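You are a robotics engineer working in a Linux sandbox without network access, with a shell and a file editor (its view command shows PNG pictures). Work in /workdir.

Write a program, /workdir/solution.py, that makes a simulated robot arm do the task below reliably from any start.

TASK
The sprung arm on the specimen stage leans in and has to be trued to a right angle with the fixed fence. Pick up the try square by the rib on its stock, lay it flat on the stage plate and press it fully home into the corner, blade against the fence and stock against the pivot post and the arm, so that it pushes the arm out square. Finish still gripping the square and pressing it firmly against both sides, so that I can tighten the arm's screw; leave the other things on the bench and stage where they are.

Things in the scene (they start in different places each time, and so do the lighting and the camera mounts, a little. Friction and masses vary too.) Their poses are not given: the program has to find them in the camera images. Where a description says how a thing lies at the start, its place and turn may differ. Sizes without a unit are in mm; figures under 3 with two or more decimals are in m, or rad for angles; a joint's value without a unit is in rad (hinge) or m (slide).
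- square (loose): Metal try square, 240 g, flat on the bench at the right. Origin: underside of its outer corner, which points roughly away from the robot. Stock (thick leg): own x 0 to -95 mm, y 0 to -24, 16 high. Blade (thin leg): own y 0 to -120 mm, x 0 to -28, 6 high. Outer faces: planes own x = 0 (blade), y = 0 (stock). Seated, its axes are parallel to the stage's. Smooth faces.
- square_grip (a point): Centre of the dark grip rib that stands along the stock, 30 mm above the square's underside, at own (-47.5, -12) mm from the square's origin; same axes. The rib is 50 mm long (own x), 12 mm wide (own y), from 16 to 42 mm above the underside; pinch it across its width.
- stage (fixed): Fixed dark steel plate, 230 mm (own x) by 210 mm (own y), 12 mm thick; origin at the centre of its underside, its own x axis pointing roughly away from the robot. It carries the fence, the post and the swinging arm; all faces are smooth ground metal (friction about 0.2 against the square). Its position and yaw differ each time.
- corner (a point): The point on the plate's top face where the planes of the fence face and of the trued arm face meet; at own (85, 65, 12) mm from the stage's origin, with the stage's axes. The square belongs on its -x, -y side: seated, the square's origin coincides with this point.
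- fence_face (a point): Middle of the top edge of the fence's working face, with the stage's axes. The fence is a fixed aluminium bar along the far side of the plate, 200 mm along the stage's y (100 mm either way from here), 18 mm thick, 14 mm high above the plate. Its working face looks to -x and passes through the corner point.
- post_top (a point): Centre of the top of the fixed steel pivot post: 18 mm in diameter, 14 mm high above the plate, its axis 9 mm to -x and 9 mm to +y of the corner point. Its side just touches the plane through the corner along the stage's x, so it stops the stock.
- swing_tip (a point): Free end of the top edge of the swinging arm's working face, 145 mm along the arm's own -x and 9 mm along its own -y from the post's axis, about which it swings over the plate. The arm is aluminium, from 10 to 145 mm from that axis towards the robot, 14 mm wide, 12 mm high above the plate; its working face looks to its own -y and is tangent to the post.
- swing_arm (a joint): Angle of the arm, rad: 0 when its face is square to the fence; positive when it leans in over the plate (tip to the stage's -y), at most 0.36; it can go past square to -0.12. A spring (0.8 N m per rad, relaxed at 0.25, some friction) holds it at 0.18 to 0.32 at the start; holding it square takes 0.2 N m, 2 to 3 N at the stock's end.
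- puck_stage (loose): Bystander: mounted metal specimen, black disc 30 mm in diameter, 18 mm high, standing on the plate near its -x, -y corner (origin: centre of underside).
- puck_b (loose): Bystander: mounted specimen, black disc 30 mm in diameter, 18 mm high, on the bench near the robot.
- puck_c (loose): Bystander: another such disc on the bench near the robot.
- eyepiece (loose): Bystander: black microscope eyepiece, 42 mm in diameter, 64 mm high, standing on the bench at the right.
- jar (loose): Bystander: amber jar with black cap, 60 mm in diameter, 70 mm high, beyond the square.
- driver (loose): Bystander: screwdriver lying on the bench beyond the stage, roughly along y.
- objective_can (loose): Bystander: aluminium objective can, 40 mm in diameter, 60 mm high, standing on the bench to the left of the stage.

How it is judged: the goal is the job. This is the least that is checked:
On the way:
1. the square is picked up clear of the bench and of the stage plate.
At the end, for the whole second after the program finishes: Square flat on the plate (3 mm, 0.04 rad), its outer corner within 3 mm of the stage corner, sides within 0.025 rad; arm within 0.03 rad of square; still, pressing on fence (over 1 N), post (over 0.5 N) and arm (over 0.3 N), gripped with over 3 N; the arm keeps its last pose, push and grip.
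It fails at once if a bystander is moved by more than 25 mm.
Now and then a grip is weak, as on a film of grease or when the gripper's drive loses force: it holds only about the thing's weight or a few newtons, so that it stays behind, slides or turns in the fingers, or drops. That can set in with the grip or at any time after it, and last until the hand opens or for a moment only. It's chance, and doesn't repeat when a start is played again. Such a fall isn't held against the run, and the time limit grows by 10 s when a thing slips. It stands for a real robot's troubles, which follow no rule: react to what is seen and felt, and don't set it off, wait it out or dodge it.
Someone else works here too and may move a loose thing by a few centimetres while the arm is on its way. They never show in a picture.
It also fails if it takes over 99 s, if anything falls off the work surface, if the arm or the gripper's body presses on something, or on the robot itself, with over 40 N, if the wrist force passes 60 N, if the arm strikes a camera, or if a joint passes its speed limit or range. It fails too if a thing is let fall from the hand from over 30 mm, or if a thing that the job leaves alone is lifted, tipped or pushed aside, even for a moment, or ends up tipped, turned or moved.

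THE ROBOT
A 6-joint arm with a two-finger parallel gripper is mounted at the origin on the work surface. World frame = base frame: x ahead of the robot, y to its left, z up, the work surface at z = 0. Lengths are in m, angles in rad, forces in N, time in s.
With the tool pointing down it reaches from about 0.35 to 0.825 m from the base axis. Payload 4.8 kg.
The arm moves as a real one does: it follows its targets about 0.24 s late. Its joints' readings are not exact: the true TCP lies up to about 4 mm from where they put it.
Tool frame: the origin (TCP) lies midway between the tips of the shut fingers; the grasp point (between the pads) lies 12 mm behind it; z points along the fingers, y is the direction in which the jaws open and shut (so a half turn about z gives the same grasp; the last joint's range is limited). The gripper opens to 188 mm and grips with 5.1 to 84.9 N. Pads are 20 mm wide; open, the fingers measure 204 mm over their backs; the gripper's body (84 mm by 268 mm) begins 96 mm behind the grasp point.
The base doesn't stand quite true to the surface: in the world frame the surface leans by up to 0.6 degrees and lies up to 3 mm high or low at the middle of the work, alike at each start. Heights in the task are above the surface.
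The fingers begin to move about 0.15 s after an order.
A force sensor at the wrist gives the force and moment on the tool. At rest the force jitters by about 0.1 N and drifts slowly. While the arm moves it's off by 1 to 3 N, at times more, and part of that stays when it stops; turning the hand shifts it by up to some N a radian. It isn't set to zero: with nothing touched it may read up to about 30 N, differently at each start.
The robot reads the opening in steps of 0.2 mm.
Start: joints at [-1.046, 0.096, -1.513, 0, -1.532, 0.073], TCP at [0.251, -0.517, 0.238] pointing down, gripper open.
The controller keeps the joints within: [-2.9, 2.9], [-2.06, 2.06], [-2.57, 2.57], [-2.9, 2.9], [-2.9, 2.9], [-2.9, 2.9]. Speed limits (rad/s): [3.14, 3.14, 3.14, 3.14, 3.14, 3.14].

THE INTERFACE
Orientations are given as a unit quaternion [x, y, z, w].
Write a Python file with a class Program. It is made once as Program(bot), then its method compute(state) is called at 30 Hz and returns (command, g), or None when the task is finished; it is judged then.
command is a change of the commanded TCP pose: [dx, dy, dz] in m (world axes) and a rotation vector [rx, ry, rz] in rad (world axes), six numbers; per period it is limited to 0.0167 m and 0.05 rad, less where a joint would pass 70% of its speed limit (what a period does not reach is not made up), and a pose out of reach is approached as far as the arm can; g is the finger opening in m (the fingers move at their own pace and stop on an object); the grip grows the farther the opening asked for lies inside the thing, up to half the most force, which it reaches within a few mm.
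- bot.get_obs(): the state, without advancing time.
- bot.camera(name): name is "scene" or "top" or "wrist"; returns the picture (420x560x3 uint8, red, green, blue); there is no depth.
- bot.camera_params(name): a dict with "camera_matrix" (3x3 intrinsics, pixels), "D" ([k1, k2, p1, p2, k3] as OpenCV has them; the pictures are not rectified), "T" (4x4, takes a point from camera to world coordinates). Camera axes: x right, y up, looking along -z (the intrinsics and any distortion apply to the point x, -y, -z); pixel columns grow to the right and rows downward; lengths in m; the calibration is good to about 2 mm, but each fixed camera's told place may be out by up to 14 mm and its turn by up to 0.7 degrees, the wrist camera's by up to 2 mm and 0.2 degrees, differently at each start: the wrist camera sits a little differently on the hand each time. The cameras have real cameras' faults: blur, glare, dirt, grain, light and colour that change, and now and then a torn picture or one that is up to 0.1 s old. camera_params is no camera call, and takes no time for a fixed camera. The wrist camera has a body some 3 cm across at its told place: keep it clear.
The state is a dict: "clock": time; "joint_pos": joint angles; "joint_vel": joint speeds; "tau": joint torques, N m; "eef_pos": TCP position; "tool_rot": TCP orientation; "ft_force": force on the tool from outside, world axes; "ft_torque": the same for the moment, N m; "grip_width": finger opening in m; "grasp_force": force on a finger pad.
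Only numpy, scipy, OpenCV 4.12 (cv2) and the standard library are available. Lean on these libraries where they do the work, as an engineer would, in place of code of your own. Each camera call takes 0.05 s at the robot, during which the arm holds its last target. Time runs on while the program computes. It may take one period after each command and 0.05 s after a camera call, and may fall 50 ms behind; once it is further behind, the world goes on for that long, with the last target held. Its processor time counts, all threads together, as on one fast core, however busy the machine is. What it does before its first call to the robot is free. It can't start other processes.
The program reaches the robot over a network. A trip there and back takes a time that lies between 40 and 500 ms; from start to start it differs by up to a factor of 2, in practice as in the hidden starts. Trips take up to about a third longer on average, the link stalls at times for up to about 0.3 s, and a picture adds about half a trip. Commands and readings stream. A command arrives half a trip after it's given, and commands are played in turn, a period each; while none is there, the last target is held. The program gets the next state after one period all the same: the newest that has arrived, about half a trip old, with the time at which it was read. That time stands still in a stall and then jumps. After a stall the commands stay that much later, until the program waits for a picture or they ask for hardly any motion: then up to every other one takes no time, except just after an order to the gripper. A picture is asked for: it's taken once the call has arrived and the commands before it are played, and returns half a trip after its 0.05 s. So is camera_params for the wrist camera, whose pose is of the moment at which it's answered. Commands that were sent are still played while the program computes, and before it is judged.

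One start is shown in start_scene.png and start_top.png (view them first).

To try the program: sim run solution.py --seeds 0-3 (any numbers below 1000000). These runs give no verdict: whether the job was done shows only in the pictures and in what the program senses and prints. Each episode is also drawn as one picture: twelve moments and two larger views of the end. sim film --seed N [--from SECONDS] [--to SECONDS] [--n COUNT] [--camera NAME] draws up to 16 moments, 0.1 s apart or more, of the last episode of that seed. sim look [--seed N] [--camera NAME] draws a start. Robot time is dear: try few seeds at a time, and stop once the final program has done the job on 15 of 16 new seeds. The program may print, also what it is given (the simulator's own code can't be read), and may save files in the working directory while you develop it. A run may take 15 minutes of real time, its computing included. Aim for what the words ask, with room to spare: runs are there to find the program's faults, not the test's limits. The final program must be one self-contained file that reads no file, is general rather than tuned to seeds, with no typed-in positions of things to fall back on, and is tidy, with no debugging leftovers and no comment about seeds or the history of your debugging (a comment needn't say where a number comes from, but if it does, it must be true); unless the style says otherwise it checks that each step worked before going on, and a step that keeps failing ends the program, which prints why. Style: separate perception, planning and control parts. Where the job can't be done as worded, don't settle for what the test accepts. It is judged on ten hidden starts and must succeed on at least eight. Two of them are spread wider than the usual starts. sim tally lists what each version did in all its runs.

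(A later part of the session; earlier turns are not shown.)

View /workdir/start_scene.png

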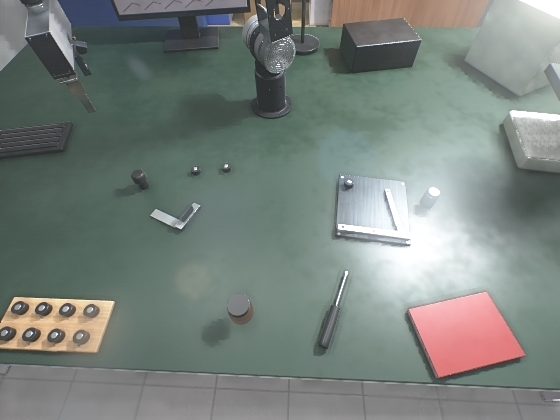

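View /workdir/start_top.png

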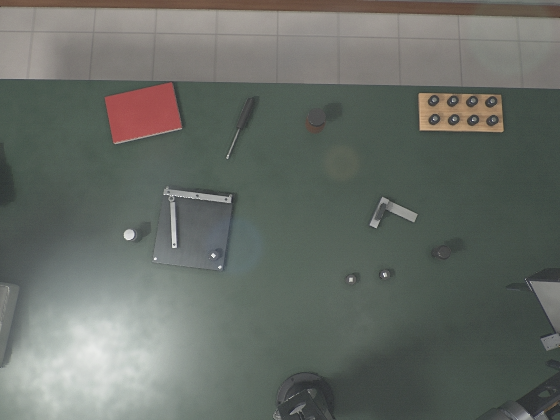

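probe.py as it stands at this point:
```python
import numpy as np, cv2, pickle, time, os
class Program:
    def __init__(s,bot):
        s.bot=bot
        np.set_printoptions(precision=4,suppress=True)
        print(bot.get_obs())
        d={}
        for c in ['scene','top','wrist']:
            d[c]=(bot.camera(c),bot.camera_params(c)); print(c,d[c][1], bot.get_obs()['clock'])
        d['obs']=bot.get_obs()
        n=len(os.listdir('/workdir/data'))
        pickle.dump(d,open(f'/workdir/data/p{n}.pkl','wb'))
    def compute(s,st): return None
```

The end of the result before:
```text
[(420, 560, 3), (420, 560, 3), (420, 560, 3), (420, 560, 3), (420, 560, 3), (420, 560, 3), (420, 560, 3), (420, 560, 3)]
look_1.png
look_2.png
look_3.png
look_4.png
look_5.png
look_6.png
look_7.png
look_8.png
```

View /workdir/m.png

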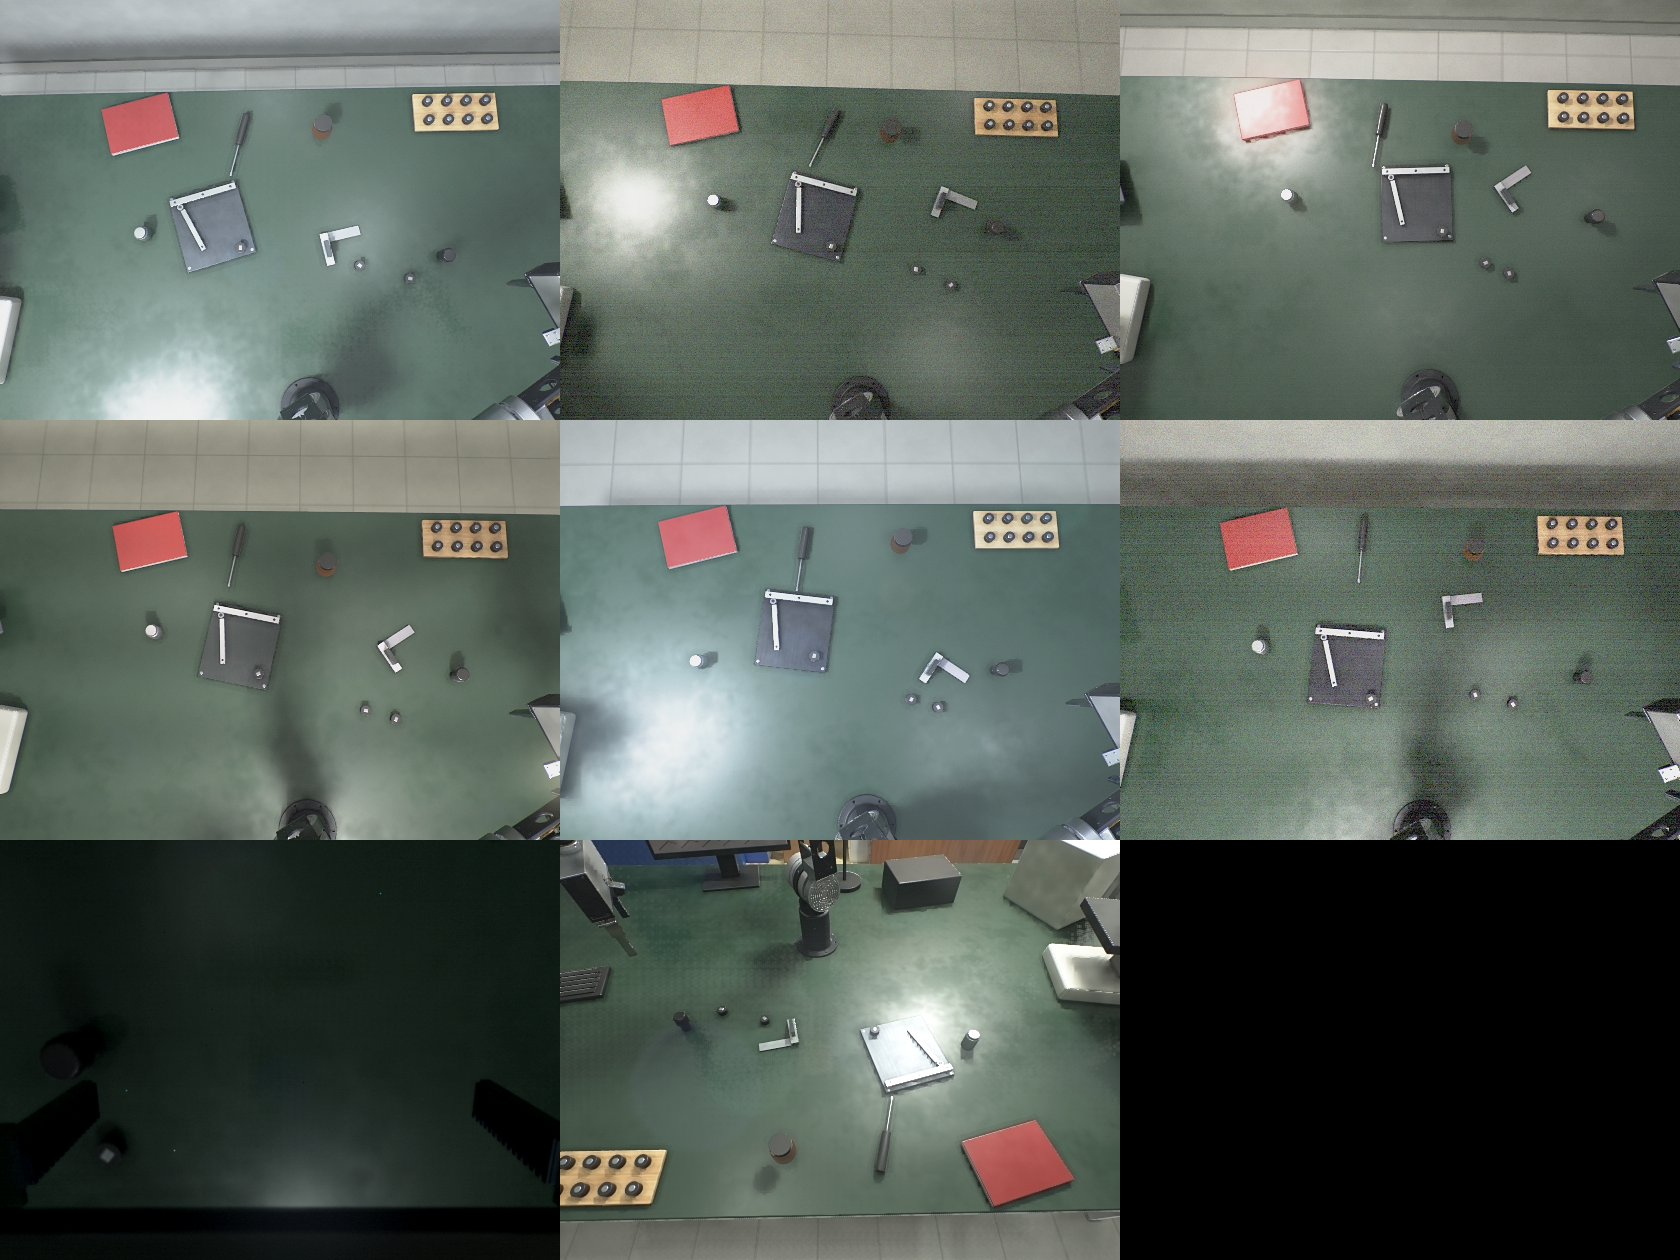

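```bash
cd /workdir; python3 -c "
import cv2,numpy as np,pickle
d=pickle.load(open('data/p0.pkl','rb'))
im,p=d['top']
K=p['camera_matrix'];T=p['T']
xs=np.arange(0.95,0.2,-0.001);ys=np.arange(0.6,-0.6,-0.001)
X,Y=np.meshgrid(xs,ys,indexing='ij')
P=np.stack([X,Y,X*0+0.012],-1)
c=(P-T[:3,3])@T[:3,:3]*[1,-1,-1]
u=(c[...,:2]/c[...,2:]*[K[0,0],K[1,1]]+K[:2,2]).astype('f')
cv2.imwrite('m.png',cv2.remap(im[...,::-1].copy(),u,None,cv2.INTER_CUBIC))
"
```

View /workdir/m.png

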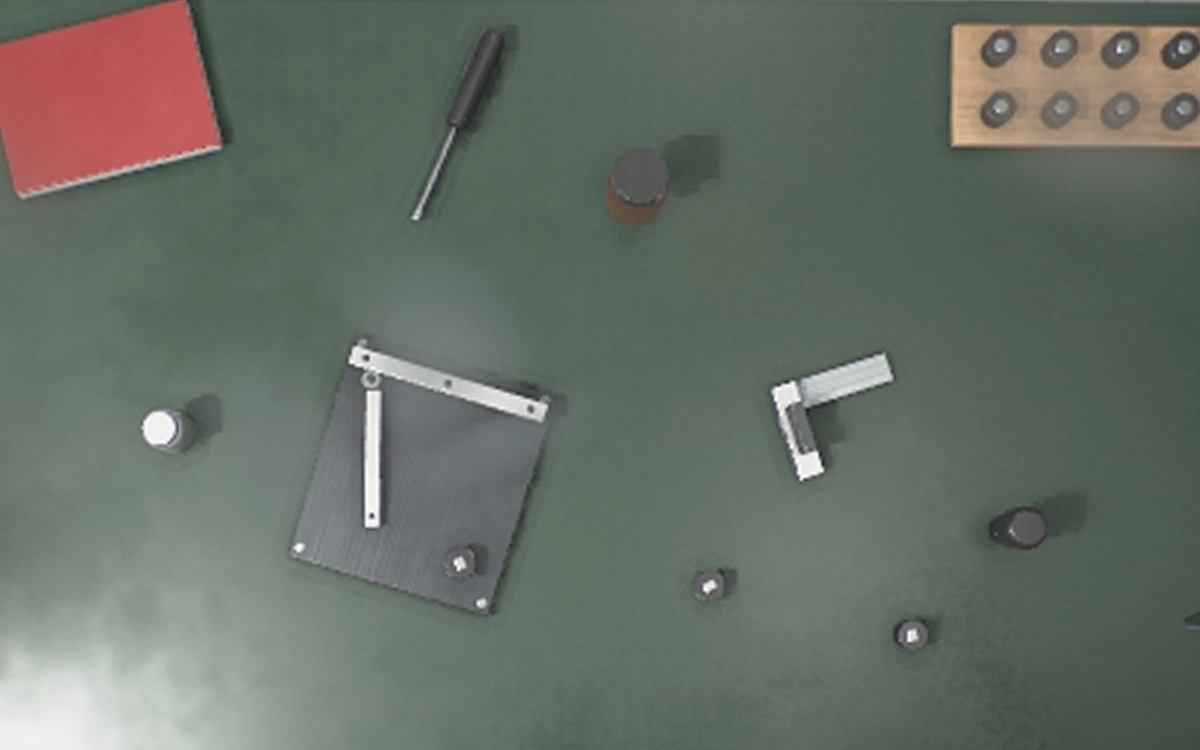

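```bash
cd /workdir; cat > probe.py <<'E'
import numpy as np, cv2, pickle, time, os
from scipy.spatial.transform import Rotation as R
def down(y): return R.from_euler('z',y)*R.from_euler('x',np.pi)
class Program:
    def __init__(s,bot):
        s.bot=bot; s.st=bot.get_obs(); s.p=s.st['eef_pos'].copy(); s.r=R.from_quat(s.st['tool_rot']); s.g=0.05
        s.log=[];s.pics=[]; s.gen=s.run()
    def move(s,p,y,T):
        p0=s.p.copy(); r0=s.r; rv=(down(y)*r0.inv()).as_rotvec(); n=int(T*30); l=0
        for i in range(1,n+1):
            u=i/n; u=u**3*(10-15*u+6*u*u); d=u-l; l=u
            s.p=p0+(np.array(p)-p0)*u
            yield np.r_[(np.array(p)-p0)*d,rv*d]
        s.r=down(y)
        for i in range(36): yield np.zeros(6)
    def pic(s):
        t=s.st['clock'];im=s.bot.camera('wrist');t1=s.bot.get_obs()['clock'];p=s.bot.camera_params('wrist');o=s.bot.get_obs()
        s.pics.append((im,p,o))
        Tt=np.eye(4);Tt[:3,:3]=R.from_quat(o['tool_rot']).as_matrix();Tt[:3,3]=o['eef_pos']
        print(t,t1,o['clock'],s.p,o['eef_pos'],(R.from_quat(o['tool_rot'])*s.r.inv()).as_rotvec(),o['ft_force'],o['ft_torque']);print((np.linalg.inv(Tt)@p['T'])[:3].ravel())
    def run(s):
        np.set_printoptions(precision=4,suppress=True,linewidth=200)
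        for p,y,T in [([.52,-.175,.2],.3,2.5),([.52,-.175,.11],.3,1),([.52,-.175,.06],.3,1),([.52,-.175,.14],.3,1),([.47,.18,.2],-.28,2.5),([.50,.18,.11],-.28,1),([.50,.18,.07],-.28,1)]:
            yield from s.move(p,y,T); s.pic()
        pickle.dump((s.log,s.pics),open('/workdir/data/a.pkl','wb'))
    def compute(s,st):
        s.st=st; s.log.append((st,s.p.copy()))
        c=next(s.gen,None)
        return None if c is None else (c,s.g)
E
sim run probe.py --seeds 0; python3 -c "
import cv2,numpy as np,pickle
l,p=pickle.load(open('data/a.pkl','rb'))
im=[i[0][...,::-1] for i in p]
cv2.imwrite('m.png',np.vstack([np.hstack(im[0:3]),np.hstack(im[4:7])]))
np.set_printoptions(precision=4,suppress=True,linewidth=200)
for s,c in l[:180:4]: print(round(s['clock'],2),c,s['eef_pos'],s['ft_force'],s['grip_width'])
"
```

View /workdir/m.png

```text
seed 0: ran (23.9 s)
  peaks (forces smoothed over 0.04 s; joint_speed as a share of its limit): {'wrist_N': 2.81, 'joint_speed': 0.31}
  printed:
    3.6 3.95 4.175 [ 0.52  -0.175  0.2  ] [ 0.5201 -0.1764  0.2062] [-0.0015 -0.0084  0.0023] [  6.6128  15.7147 -28.6894] [ 0.322  -0.2351 -0.0652]
    [ 0.0011  0.9693  0.2459  0.0803  1.     -0.0009 -0.001  -0.0083 -0.0007  0.2459 -0.9693 -0.2029]
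    6.3667 6.7083 6.95 [ 0.52  -0.175  0.11 ] [ 0.52   -0.1766  0.1162] [-0.0022 -0.0082  0.0025] [  6.6295  15.7445 -28.5234] [ 0.312  -0.2232 -0.065 ]
    [ 0.0011  0.9693  0.2459  0.0802  1.     -0.0009 -0.001  -0.0083 -0.0007  0.2459 -0.9693 -0.2029]
    9.15 9.5417 9.7583 [ 0.52  -0.175  0.06 ] [ 0.5201 -0.1762  0.0662] [-0.0016 -0.0083  0.0026] [  6.5167  15.4018 -28.4778] [ 0.3175 -0.2232 -0.0669]
    [ 0.0012  0.9693  0.2458  0.0803  1.     -0.0009 -0.001  -0.0084 -0.0008  0.2458 -0.9693 -0.2029]
    11.95 12.325 12.5583 [ 0.52  -0.175  0.14 ] [ 0.52   -0.1765  0.1462] [-0.0015 -0.0084  0.002 ] [  6.5328  15.6614 -28.8785] [ 0.3241 -0.2298 -0.0615]
    [ 0.0012  0.9693  0.2459  0.0803  1.     -0.001  -0.001  -0.0083 -0.0008  0.2459 -0.9693 -0.2029]
    16.2583 16.5833 16.825 [0.47 0.18 0.2 ] [0.47   0.1786 0.2062] [-0.0059 -0.0061  0.0022] [  7.1813  16.2171 -28.6733] [ 0.3879 -0.1049  0.0227]
    [ 0.0011  0.9693  0.2459  0.0802  1.     -0.0009 -0.001  -0.0083 -0.0008  0.2459 -0.9693 -0.2029]
    19.0167 19.4167 19.6417 [0.5  0.18 0.11] [0.5001 0.1786 0.1162] [-0.0063 -0.0063  0.0026] [  7.1932  16.4594 -28.5188] [ 0.405  -0.1041  0.0207]
    [ 0.0011  0.9693  0.2459  0.0803  1.     -0.0009 -0.001  -0.0083 -0.0008  0.2459 -0.9693 -0.2029]
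    21.8667 22.15 22.5 [0.5  0.18 0.07] [0.5    0.1786 0.0762] [-0.0061 -0.0062  0.0026] [  7.2315  16.6367 -28.581 ] [ 0.4162 -0.1036  0.0354]
    [ 0.0011  0.9693  0.2459  0.0803  1.     -0.0009 -0.001  -0.0083 -0.0008  0.2459 -0.9693 -0.2029]
seed 0 drawn, picture: /workdir/pics/film_2_0.png
1 run
0.0 [ 0.251  -0.5159  0.2323] [ 0.251  -0.5159  0.2323] [  8.3328  16.1837 -27.1184] 0.18821200000000002
0.02 [ 0.2513 -0.5154  0.2322] [ 0.251  -0.5159  0.2322] [  8.681   16.3074 -26.9618] 0.18821200000000002
0.16 [ 0.2537 -0.5124  0.2319] [ 0.2509 -0.5157  0.232 ] [  7.986   16.554  -28.2605] 0.18821200000000002
0.27 [ 0.2595 -0.5051  0.2312] [ 0.2509 -0.5158  0.2321] [  8.1535  16.0638 -27.7344] 0.18821200000000002
0.42 [ 0.2694 -0.4925  0.23  ] [ 0.2509 -0.5157  0.2318] [  7.5705  16.2325 -28.7646] 0.161837
0.57 [ 0.2838 -0.4743  0.2283] [ 0.2523 -0.515   0.2349] [  7.9469  16.7836 -29.5762] 0.125967
0.7 [ 0.3022 -0.4509  0.2261] [ 0.2576 -0.5091  0.2368] [  6.9971  15.9964 -28.5305] 0.093895
0.82 [ 0.3243 -0.423   0.2235] [ 0.2653 -0.4983  0.2365] [  6.944   15.7464 -28.41  ] 0.063511
0.96 [ 0.349  -0.3917  0.2205] [ 0.2779 -0.4831  0.2353] [  6.8876  15.6087 -28.7531] 0.050851
1.09 [ 0.3754 -0.3582  0.2173] [ 0.2938 -0.4636  0.2336] [  7.3363  16.252  -28.571 ] 0.050007
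1.23 [ 0.4022 -0.3242  0.2141] [ 0.3135 -0.4392  0.2314] [  7.8773  16.2657 -28.6617] 0.050007
1.35 [ 0.4283 -0.2912  0.211 ] [ 0.3349 -0.4126  0.229 ] [  6.7979  17.2656 -30.3938] 0.050007
1.5 [ 0.4525 -0.2605  0.2081] [ 0.3632 -0.3773  0.2257] [  7.6984  17.5825 -28.7564] 0.050007
1.61 [ 0.4737 -0.2336  0.2055] [ 0.3844 -0.3506  0.2232] [  7.3053  18.0745 -27.6764] 0.050007
1.75 [ 0.4912 -0.2115  0.2035] [ 0.412  -0.3157  0.2199] [  7.207   17.3712 -29.2956] 0.050007
1.89 [ 0.5044 -0.1947  0.2019] [ 0.4381 -0.2821  0.2189] [  8.4886  16.3779 -26.9962] 0.050007
2.02 [ 0.5133 -0.1835  0.2008] [ 0.4587 -0.2516  0.214 ] [  7.6134  16.6741 -29.759 ] 0.050007
2.13 [ 0.5181 -0.1774  0.2002] [ 0.475  -0.2296  0.2118] [  6.5453  16.3232 -28.0445] 0.050007
2.28 [ 0.5198 -0.1752  0.2   ] [ 0.4929 -0.2054  0.2096] [  7.5532  16.8144 -28.2936] 0.050007
2.43 [ 0.52  -0.175  0.2  ] [ 0.5062 -0.1901  0.2081] [  7.2669  16.4489 -29.3488] 0.050007
2.57 [ 0.52  -0.175  0.2  ] [ 0.5135 -0.1826  0.2071] [  7.0799  15.6948 -28.4305] 0.050007
2.69 [ 0.52  -0.175  0.2  ] [ 0.5171 -0.1791  0.2065] [  6.5989  15.8414 -28.9432] 0.050007
2.83 [ 0.52  -0.175  0.2  ] [ 0.5189 -0.1775  0.2063] [  6.7816  15.7738 -28.6557] 0.050007
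2.97 [ 0.52  -0.175  0.2  ] [ 0.5195 -0.177   0.2062] [  6.69    15.7698 -28.3339] 0.050007
3.1 [ 0.52  -0.175  0.2  ] [ 0.5198 -0.1767  0.2062] [  6.9431  15.909  -28.7594] 0.050007
3.23 [ 0.52  -0.175  0.2  ] [ 0.52   -0.1765  0.2062] [  6.7692  15.4231 -29.2136] 0.050007
3.35 [ 0.52  -0.175  0.2  ] [ 0.52   -0.1764  0.2062] [  6.8217  15.5312 -28.4781] 0.050007
3.5 [ 0.52  -0.175  0.2  ] [ 0.52   -0.1764  0.2062] [  6.8277  15.7475 -28.74  ] 0.050007
4.21 [ 0.52  -0.175  0.2  ] [ 0.52   -0.1764  0.2062] [  6.6718  15.6104 -28.8385] 0.050007
4.34 [ 0.52   -0.175   0.1968] [ 0.52   -0.1766  0.2062] [  6.772   15.5833 -28.8483] 0.050007
4.47 [ 0.52   -0.175   0.1853] [ 0.52   -0.1766  0.2062] [  6.8045  15.8812 -28.9615] 0.050007
4.6 [ 0.52   -0.175   0.1661] [ 0.5201 -0.1766  0.2062] [  6.7113  15.7768 -28.84  ] 0.050007
4.74 [ 0.52   -0.175   0.1439] [ 0.522  -0.1771  0.2057] [  6.7859  15.2579 -27.5954] 0.050007
4.86 [ 0.52   -0.175   0.1247] [ 0.5221 -0.1771  0.1982] [  6.8843  15.015  -28.5359] 0.050007
5.0 [ 0.52   -0.175   0.1132] [ 0.5212 -0.1769  0.1818] [  7.1622  15.182  -28.2084] 0.050007
5.14 [ 0.52  -0.175  0.11 ] [ 0.5206 -0.1768  0.1609] [  5.1283  14.9003 -30.6184] 0.050007
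5.27 [ 0.52  -0.175  0.11 ] [ 0.5203 -0.1767  0.143 ] [  7.3105  14.5643 -29.0081] 0.050007
5.41 [ 0.52  -0.175  0.11 ] [ 0.52   -0.1766  0.128 ] [  6.2219  16.2447 -29.8785] 0.050007
5.54 [ 0.52  -0.175  0.11 ] [ 0.52   -0.1766  0.1208] [  6.7033  15.496  -28.9438] 0.050007
5.67 [ 0.52  -0.175  0.11 ] [ 0.5201 -0.1766  0.118 ] [  7.0426  15.6459 -28.5545] 0.050007
5.81 [ 0.52  -0.175  0.11 ] [ 0.5201 -0.1766  0.117 ] [  6.8414  15.9963 -28.8009] 0.050007
5.91 [ 0.52  -0.175  0.11 ] [ 0.5201 -0.1766  0.1166] [  6.7172  15.7642 -28.771 ] 0.050007
6.07 [ 0.52  -0.175  0.11 ] [ 0.5201 -0.1766  0.1164] [  6.7551  15.7538 -28.4564] 0.050007
6.21 [ 0.52  -0.175  0.11 ] [ 0.52   -0.1766  0.1163] [  6.6368  15.6716 -28.8386] 0.050007
6.34 [ 0.52  -0.175  0.11 ] [ 0.52   -0.1766  0.1163] [  6.8731  15.6814 -28.8752] 0.050007
```

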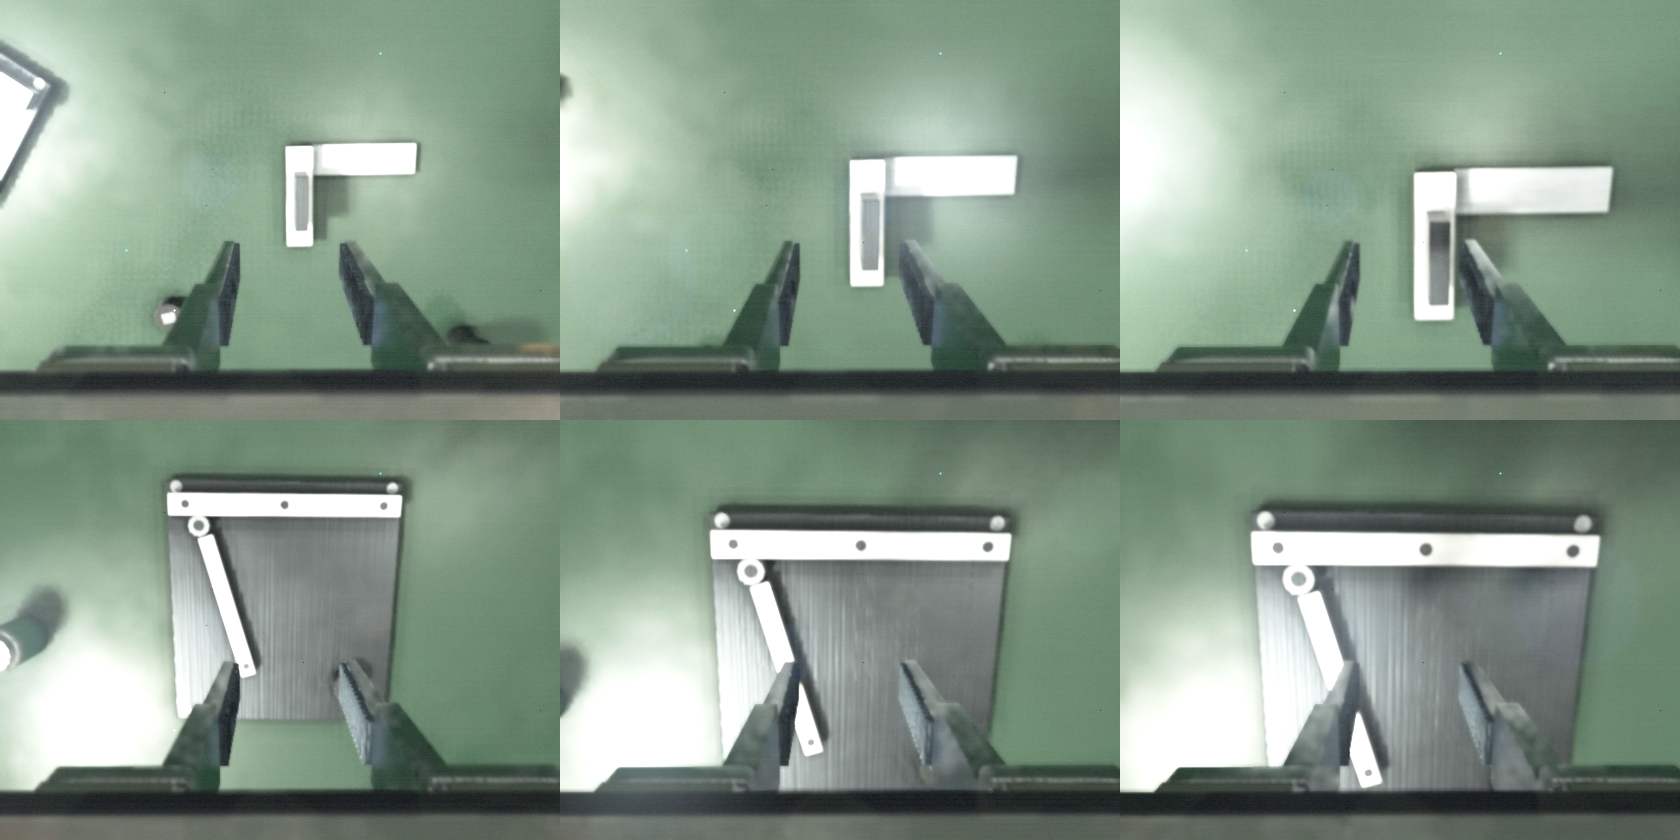

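```bash
cd /workdir; cat > p1.py <<'E'
"""Seat a try square in the corner of the specimen stage and hold it pressed home.

Perception fits the known outlines of the square and the stage to camera pictures,
planning turns those poses into tool poses, control moves the arm and regulates contact
forces, and Program strings the steps together and checks each of them.
Poses are 4x4 matrices; units are m, rad, N and s.
"""
from collections import deque, namedtuple

import cv2
import numpy as np
from scipy.optimize import least_squares
from scipy.spatial.transform import Rotation

cv2.setNumThreads(1)

MM = 1e-3
PERIOD = 1 / 30


# ---------------------------------------------------------------------------- geometry

def pose(xyz=(0, 0, 0), rotvec=(0, 0, 0)):
    T = np.eye(4)
    T[:3, :3] = cv2.Rodrigues(np.array(rotvec, float))[0]
    T[:3, 3] = xyz
    return T


def flat_pose(xyz, yaw):
    return pose(xyz, (0, 0, yaw))


def shifted(T, offset):
    """T moved by an offset in world axes."""
    return pose(offset) @ T


def transform(T, points):
    return points @ T[:3, :3].T + T[:3, 3]


def rotvec_of(T):
    return Rotation.from_matrix(T[:3, :3]).as_rotvec()


def yaw_of(T):
    return np.arctan2(T[1, 0], T[0, 0])


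def tilt_of(T):
    return np.arccos(min(1.0, abs(T[2, 2])))


def box(x, y, z):
    """Lowest and highest corner of a box whose extents are given in mm."""
    return np.array([x, y, z], float).T * MM


inv, norm = np.linalg.inv, np.linalg.norm

STOCK = box((-95, 0), (-24, 0), (0, 16))
BLADE = box((-28, 0), (-120, -24), (0, 6))
RIB = box((-72.5, -22.5), (-18, -6), (16, 42))
RIB_WIDTH = 12 * MM
SQUARE_WEIGHT = 0.240 * 9.81

PLATE = box((-115, 115), (-105, 105), (0, 12))
FENCE = box((85, 103), (-100, 100), (12, 26))
CORNER = np.array([85, 65, 12]) * MM
POST_RADIUS = 9 * MM
POST_TOP = np.array([76, 74, 26]) * MM
SWING_ARM = box((-145, -10), (-9, 5), (-14, -2))      # about the post's top
SWING_RANGE = (-0.12, 0.36)


# -------------------------------------------------------------------------- perception

# An outline is an array with one row per sample point: position, outward normal and
# polarity (+1: brighter inside, -1: darker inside, 0: either).

def top_outline(solid, polarity, step, sides=("-x", "+x", "-y", "+y")):
    rows = []
    for side in sides:
        across, high = "xy".index(side[1]), int(side[0] == "+")
        first, last = solid[:, 1 - across] + (2 * MM, -2 * MM)
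        count = max(3, int((last - first) / step) + 1)
        edge = np.zeros((count, 7))
        edge[:, 1 - across] = np.linspace(first, last, count)
        edge[:, across], edge[:, 2] = solid[high, across], solid[1, 2]
        edge[:, 3 + across], edge[:, 6] = 2 * high - 1, polarity
        rows.append(edge)
    return np.vstack(rows)


def circle_outline(centre, radius, count):
    angle = np.linspace(0, 2 * np.pi, count, endpoint=False)
    normal = np.c_[np.cos(angle), np.sin(angle), np.zeros(count)]
    return np.c_[centre + radius * normal, normal, np.ones(count)]


def placed(T, outline):
    return np.c_[transform(T, outline[:, :3]), outline[:, 3:6] @ T[:3, :3].T, outline[:, 6]]


class Square:
    name = "square"
    centre = np.array([-40, -40, 11]) * MM
    solids = (STOCK, BLADE, RIB)
    joint_range = None
    _outline = np.vstack([top_outline(STOCK, 1, 3 * MM),
                          top_outline(BLADE, 1, 3 * MM, ("-x", "+x", "-y")),
                          top_outline(RIB, -1, 5 * MM)])

    @classmethod
    def outline(cls, _joint):
        return cls._outline


class Stage:
    name = "stage"
    centre = np.array([0, 0, 22]) * MM
    solids = (FENCE,)
    joint_range = SWING_RANGE
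    _fixed = np.vstack([top_outline(FENCE, 1, 4 * MM), top_outline(PLATE, 0, 10 * MM),
                        circle_outline(POST_TOP, POST_RADIUS, 16)])
    _arm = top_outline(SWING_ARM, 1, 6 * MM)

    @classmethod
    def outline(cls, joint):
        return np.vstack([cls._fixed, placed(flat_pose(POST_TOP, joint), cls._arm)])


# support: share of the visible outline that lies on an edge of the picture.
Fit = namedtuple("Fit", "pose joint support")


def hand_solids(tool, opening):
    """The fingers and the gripper's body, as things that hide part of a picture."""
    half = opening / 2 / MM
    boxes = [box((-44, 44), (-136, 136), (-190, -104))]
    for side in (-1, 1):
        boxes.append(box((-12, 12), sorted((side * (half - 1), side * (half + 9))), (-50, 1)))
        boxes.append(box((-16, 16), sorted((side * half, side * (half + 28))), (-104, -45)))
    return [(tool, b) for b in boxes]


class View:
    """One picture with its calibration and the solids known to be in the way."""

    def __init__(self, image, params, camera_pose, occluders=()):
        self.K, self.D = np.array(params["camera_matrix"]), np.array(params["D"])
        self.eye = camera_pose[:3, 3]
        self.to_camera = np.diag([1.0, -1, -1, 1]) @ inv(camera_pose)
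        self.occluders = list(occluders)
        # Red and blue set bare metal off best against the green bench.
        grey = image[..., ::2].astype(np.float32).mean(axis=2)
        self.grey = cv2.GaussianBlur(grey, (0, 0), 0.8)
        self.gradient = cv2.merge([cv2.Sobel(self.grey, -1, 1, 0, scale=1 / 8),
                                   cv2.Sobel(self.grey, -1, 0, 1, scale=1 / 8)])
        self.edge_level = 1.0 + 3.5 * np.median(np.abs(self.gradient[::3, ::3]))

    def project(self, points):
        p = transform(self.to_camera, points)
        x, y = (p[..., :2] / np.maximum(p[..., 2:], 0.01)).T
        k1, k2, p1, p2, k3 = self.D
        r2 = x * x + y * y
        radial = 1 + r2 * (k1 + r2 * (k2 + r2 * k3))
        u = x * radial + 2 * p1 * x * y + p2 * (r2 + 2 * x * x)
        v = y * radial + 2 * p2 * x * y + p1 * (r2 + 2 * y * y)
        return np.array([u, v]).T * np.diag(self.K)[:2] + self.K[:2, 2]

    def visible(self, points, more_occluders=()):
        pixels = self.project(points)
        seen = np.all((pixels > 3) & (pixels < np.array(self.grey.shape[::-1]) - 4), axis=1)
        for T, solid in [*self.occluders, *more_occluders]:
            start = transform(inv(T), points)
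            ray = transform(inv(T), self.eye) - start + 1e-12
            hits = (solid[:, None] - start) / ray
            enter, leave = hits.min(axis=0).max(axis=1), hits.max(axis=0).min(axis=1)
            seen &= ~((enter < leave) & (leave > 1e-3) & (enter < 1))
        return seen

    def edge_profiles(self, outline, reach):
        """Pixels, pixel normals and edge strength along each normal, in half pixels."""
        pixels = self.project(outline[:, :3])
        tangent = self.project(outline[:, :3] + MM * np.cross(outline[:, 3:6], (0, 0, 1))) - pixels
        normals = tangent[:, ::-1] * (1, -1) / norm(tangent, axis=1, keepdims=True)
        offsets = np.arange(-reach, reach + 0.25, 0.5)
        grid = pixels[:, None] + offsets[:, None] * normals[:, None]
        gradient = cv2.remap(self.gradient, grid.astype(np.float32), None, cv2.INTER_CUBIC)
        fall = -np.einsum("ijk,ik->ij", gradient, normals)
        strength = np.where(outline[:, 6:] == 0, np.abs(fall), fall * outline[:, 6:])
        aligned = strength > 0.8 * norm(gradient, axis=2)
        return pixels, normals, offsets, np.where(aligned, strength, 0.0)

    def match_edges(self, outline, reach):
        """Nearby edge point for each outline point, and whether there is one."""
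        pixels, normals, offsets, strength = self.edge_profiles(outline, reach + 0.5)
        before, middle, after = strength[:, :-2], strength[:, 1:-1], strength[:, 2:]
        peaks = (middle >= before) & (middle > after) & (middle > self.edge_level)
        merit = peaks * np.sqrt(middle) * np.exp(-0.5 * (offsets[1:-1] / reach) ** 2)
        best = np.arange(len(outline)), merit.argmax(axis=1)
        a, b, c = before[best], middle[best], after[best]
        offset = offsets[1:-1][best[1]] + 0.25 * (c - a) / np.maximum(2 * b - a - c, 1e-6)
        return pixels + offset[:, None] * normals, normals, merit[best] > 0


def direction_features(vectors):
    """Edge directions with their sign and, as the doubled angle, without it."""
    x, y = vectors[..., 0], vectors[..., 1]
    length = np.hypot(x, y) + 1e-9
    return np.stack([x, y, (x * x - y * y) / length, 2 * x * y / length], axis=-1)


def search(view, model, region, base_z, yaws, joint=0.0, cell=3 * MM, count=4):
    """Likeliest flat poses of a model with its centre in region ((x0, x1), (y0, y1))."""
    outline = model.outline(joint)
    outline = outline[np.abs(outline[:, 2] - model.centre[2]) < 15 * MM]
    outline = placed(pose(-model.centre), outline)
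    half = int(norm(outline[:, :2], axis=1).max() / cell) + 2
    xs, ys = (np.arange(lo - half * cell, hi + (half + 1) * cell, cell) for lo, hi in region)
    height = base_z + model.centre[2]
    ground = np.stack([*np.meshgrid(xs, ys), np.full((len(ys), len(xs)), height)], axis=-1)
    pixels = view.project(ground.reshape(-1, 3)).reshape(len(ys), len(xs), 2)
    plan = cv2.remap(view.grey, pixels.astype(np.float32), None, cv2.INTER_LINEAR,
                     borderMode=cv2.BORDER_REPLICATE)
    fall = -cv2.merge([cv2.Sobel(plan, -1, 1, 0, scale=1 / 8), cv2.Sobel(plan, -1, 0, 1, scale=1 / 8)])
    fall /= norm(fall, axis=2, keepdims=True) + 2 * view.edge_level
    features = cv2.GaussianBlur(direction_features(fall).astype(np.float32), (0, 0), 0.7)

    scores = []
    for yaw in yaws:
        turned = placed(flat_pose((0, 0, 0), yaw), outline)
        weights = direction_features(turned[:, 3:5])
        weights[:, :2] *= turned[:, 6:]
        column, row = (np.round(turned[:, :2] / cell).astype(int) + half).T
        template = np.zeros((2 * half + 1, 2 * half + 1, 4), np.float32)
        np.add.at(template, (row, column), weights)
        scores.append(cv2.matchTemplate(features, template, cv2.TM_CCORR))
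    best, best_yaw = np.max(scores, axis=0), np.argmax(scores, axis=0)

    found = []
    for _ in range(count):
        column, row = cv2.minMaxLoc(best)[3]
        centre = (xs[column + half], ys[row + half], height)
        found.append(flat_pose(centre, yaws[best_yaw[row, column]]) @ pose(-model.centre))
        cv2.circle(best, (column, row), int(15 * MM / cell), -1e9, -1)
    return found


def scan_joint(view, model, T):
    """The joint angle at which the outline runs along the most edges."""
    def score(angle):
        strength = view.edge_profiles(placed(T, model.outline(angle)), 1.5)[3]
        return np.sum(strength / (strength + 3 * view.edge_level))
    return max(np.arange(*model.joint_range, 0.015), key=score)


def refine(view, model, start, spread, reaches=(6, 4, 2.5, 2)):
    """Fit a model's pose to the edges near `start`.

    spread: how far the pose may be from `start`, as standard deviations of its shift
    and its turn about the model's centre, in the model's axes.
    """
    to_centre = start @ pose(model.centre)
    from_centre = pose(-model.centre)
    joint = scan_joint(view, model, start) if model.joint_range else 0.0
    # The unknowns: the pose, the joint, and the pixels by which bright faces bleed outward.
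    scale = np.r_[spread, 0.1, 0.5]

    def unpack(x):
        v = x * scale
        return to_centre @ pose(v[:3], v[3:6]) @ from_centre, joint + v[6], v[7]

    def misfit(x, rows, targets, normals):
        T, angle, bleed = unpack(x)
        outline = model.outline(angle)[rows]
        pixels = view.project(transform(T, outline[:, :3]))
        return np.sum((pixels - targets) * normals, axis=1) + bleed * outline[:, 6]

    def match(x, reach):
        T, angle, _ = unpack(x)
        outline = placed(T, model.outline(angle))
        seen = view.visible(outline[:, :3], [(T, solid) for solid in model.solids])
        targets, normals, found = view.match_edges(outline, reach)
        rows = seen & found
        return max(seen.sum(), 0.4 * len(outline)), (rows, targets[rows], normals[rows])

    x = np.zeros(8)
    for reach in reaches:
        _, matches = match(x, reach)
        robust = 0.25 * reach

        def residuals(v):
            error = misfit(v, *matches)
            return np.r_[np.sign(error) * robust * np.sqrt(np.log1p((error / robust) ** 2)), v]
        x = least_squares(residuals, x, method="lm", xtol=1e-3, ftol=1e-3, max_nfev=90).x
    expected, matches = match(x, reaches[-1])
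    T, angle, _ = unpack(x)
    return Fit(T, angle, np.sum(np.abs(misfit(x, *matches)) < 1.0) / expected)


def detect(view, model, region, base_z, yaws, spread, joint=0.0, cell=3 * MM, count=3):
    """Search for a model and refine the candidates; the best supported comes first."""
    starts = search(view, model, region, base_z, yaws, joint, cell, count)
    return sorted((refine(view, model, T, spread) for T in starts), key=lambda f: -f.support)
E
cat > dbg.py <<'E'
import cv2,numpy as np
def draw(S,im,v,items,z=2):
    o=cv2.resize(im[...,::-1],None,fx=z,fy=z,interpolation=cv2.INTER_CUBIC)
    for m,f in items:
        ol=S.placed(f.pose,m.outline(f.joint)); vis=v.visible(ol[:,:3],[(f.pose,s) for s in m.solids])
        for p,s in zip(v.project(ol[:,:3]),vis):
            cv2.circle(o,tuple(np.round((p+.5)*z-.5).astype(int)),1,(0,0,255) if s else (255,128,0),-1)
    return o
def grid(ims,n):
    ims=list(ims)
    while len(ims)%n: ims.append(ims[0]*0)
    return np.vstack([np.hstack(ims[i:i+n]) for i in range(0,len(ims),n)])
E
cat > t1.py <<'E'
import pickle,time,p1 as S
from p1 import *
from dbg import *
np.set_printoptions(precision=4,suppress=True,linewidth=200)
d=pickle.load(open('data/p0.pkl','rb')); im,p=d['top']
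out=[]
for im in [im]+[cv2.imread(f)[...,::-1] for f in [f'pics/look_{i}.png' for i in range(1,7)]+['start_top.png']]:
    t=time.time();v=View(im,p,p['T'])
    sp=(.02,.02,.01,.01,.01,.1)
    a=detect(v,Stage,((.3,.8),(-.1,.55)),0,np.arange(-.75,.76,.04),sp,.25);t1=time.time()
    b=detect(v,Square,((.3,.8),(-.55,.1)),0,np.arange(-1.3,1.3,.07),sp)
    print(round(v.edge_level,1),[round(f.support,2) for f in a],[round(f.support,2) for f in b],a[0].pose[:3,3],yaw_of(a[0].pose).round(3),round(a[0].joint,3),b[0].pose[:3,3],yaw_of(b[0].pose).round(3),round(t1-t,2),round(time.time()-t1,2))
    out.append(draw(S,im,v,[(Stage,a[0]),(Square,b[0])])[260:620,240:900])
cv2.imwrite('m.png',grid(out,2))
l,P=pickle.load(open('data/a.pkl','rb'));out=[]
for i,(im,p,o) in enumerate(P):
    tool=pose(o['eef_pos'],Rotation.from_quat(o['tool_rot']).as_rotvec())
    v=View(im,p,p['T'],hand_solids(tool,o['grip_width']));t=time.time()
    sp=(.02,.02,.01,.01,.01,.1)
    if i<4: m=Square;a=detect(v,m,((.45,.62),(-.3,-.13)),0,np.arange(-.3,.9,.05),sp,cell=.002)
    else: m=Stage;a=detect(v,m,((.42,.52),(.13,.23)),0,np.arange(-.4,-.1,.025),sp,.25,cell=.002)
    print(round(v.edge_level,1),[round(f.support,2) for f in a],a[0].pose[:3,3],rotvec_of(a[0].pose),a[0].joint,time.time()-t)
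    out.append(draw(S,im,v,[(m,a[0])])[60:760,200:1000])
cv2.imwrite('m2.png',grid([out[i] for i in (0,2,4,6)],2))
E
OMP_NUM_THREADS=1 python3 t1.py
```

View /workdir/m.png

View /workdir/m2.png

```text
2.2 [np.float64(0.85), np.float64(0.85), np.float64(0.69)] [np.float64(0.86), np.float64(0.86), np.float64(0.44)] [ 0.4753  0.1789 -0.0078] -0.292 0.276 [ 0.5606 -0.1687  0.0052] 0.308 0.89 0.55
2.3 [np.float64(0.89), np.float64(0.82), np.float64(0.6)] [np.float64(0.91), np.float64(0.91), np.float64(0.4)] [ 0.525   0.2701 -0.0298] 0.279 0.22 [ 0.4912 -0.0467 -0.0062] 0.216 0.78 0.54
4.2 [np.float64(0.85), np.float64(0.81), np.float64(0.52)] [np.float64(0.88), np.float64(0.88), np.float64(0.43)] [ 0.552   0.1399 -0.0239] -0.275 0.266 [ 0.6332 -0.2346 -0.0061] -0.396 0.82 0.51
2.4 [np.float64(0.89), np.float64(0.89), np.float64(0.88)] [np.float64(0.85), np.float64(0.85), np.float64(0.53)] [ 0.5893  0.017  -0.0217] 0.019 0.193 [ 0.6306 -0.2102  0.0025] 0.566 0.74 0.58
2.1 [np.float64(0.85), np.float64(0.85), np.float64(0.55)] [np.float64(0.85), np.float64(0.85), np.float64(0.39)] [ 0.5243  0.1863 -0.0361] -0.211 0.239 [ 0.5138 -0.2154 -0.0031] 0.554 0.87 0.59
2.2 [np.float64(0.86), np.float64(0.85), np.float64(0.84)] [np.float64(0.9), np.float64(0.9), np.float64(0.41)] [0.564  0.2001 0.001 ] -0.138 0.226 [ 0.4957 -0.2129 -0.0037] -0.613 0.91 0.55
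5.2 [np.float64(0.78), np.float64(0.77), np.float64(0.77)] [np.float64(0.9), np.float64(0.89), np.float64(0.89)] [ 0.4614  0.2232 -0.0119] -0.098 0.317 [ 0.661  -0.0574  0.0035] 0.103 0.83 0.53
2.1 [np.float64(0.85), np.float64(0.85), np.float64(0.53)] [np.float64(0.89), np.float64(0.89), np.float64(0.34)] [ 0.5172  0.3244 -0.0255] -0.136 0.203 [ 0.601  -0.2347 -0.0051] -0.457 0.75 0.5
2.6 [np.float64(0.98), np.float64(0.44), np.float64(0.43)] [ 0.5569 -0.1688  0.0092] [-0.0009  0.0003  0.3148] 0.0 0.2523622512817383
2.5 [np.float64(0.98), np.float64(0.48), np.float64(0.37)] [ 0.557  -0.1686  0.0103] [0.0039 0.0032 0.314 ] 0.0 0.24449539184570312
2.5 [np.float64(0.99), np.float64(0.52), np.float64(0.45)] [ 0.5569 -0.1689  0.0089] [0.0001 0.0002 0.3156] 0.0 0.24423837661743164
2.5 [np.float64(0.97), np.float64(0.49), np.float64(0.47)] [ 0.5569 -0.1687  0.0106] [0.0044 0.0022 0.3152] 0.0 0.2476949691772461
2.5 [np.float64(0.89), np.float64(0.61), np.float64(0.54)] [ 0.4662  0.1789 -0.0008] [-0.0054 -0.0018 -0.2852] 0.28029457093243737 0.28818392753601074
2.5 [np.float64(0.8), np.float64(0.66), np.float64(0.66)] [0.4659 0.179  0.0011] [-0.0015  0.0051 -0.285 ] 0.2845455915752528 0.2738175392150879
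2.5 [np.float64(0.82), np.float64(0.64), np.float64(0.62)] [0.4659 0.179  0.0022] [ 0.0065  0.0055 -0.2854] 0.2910927373532763 0.28787851333618164
```

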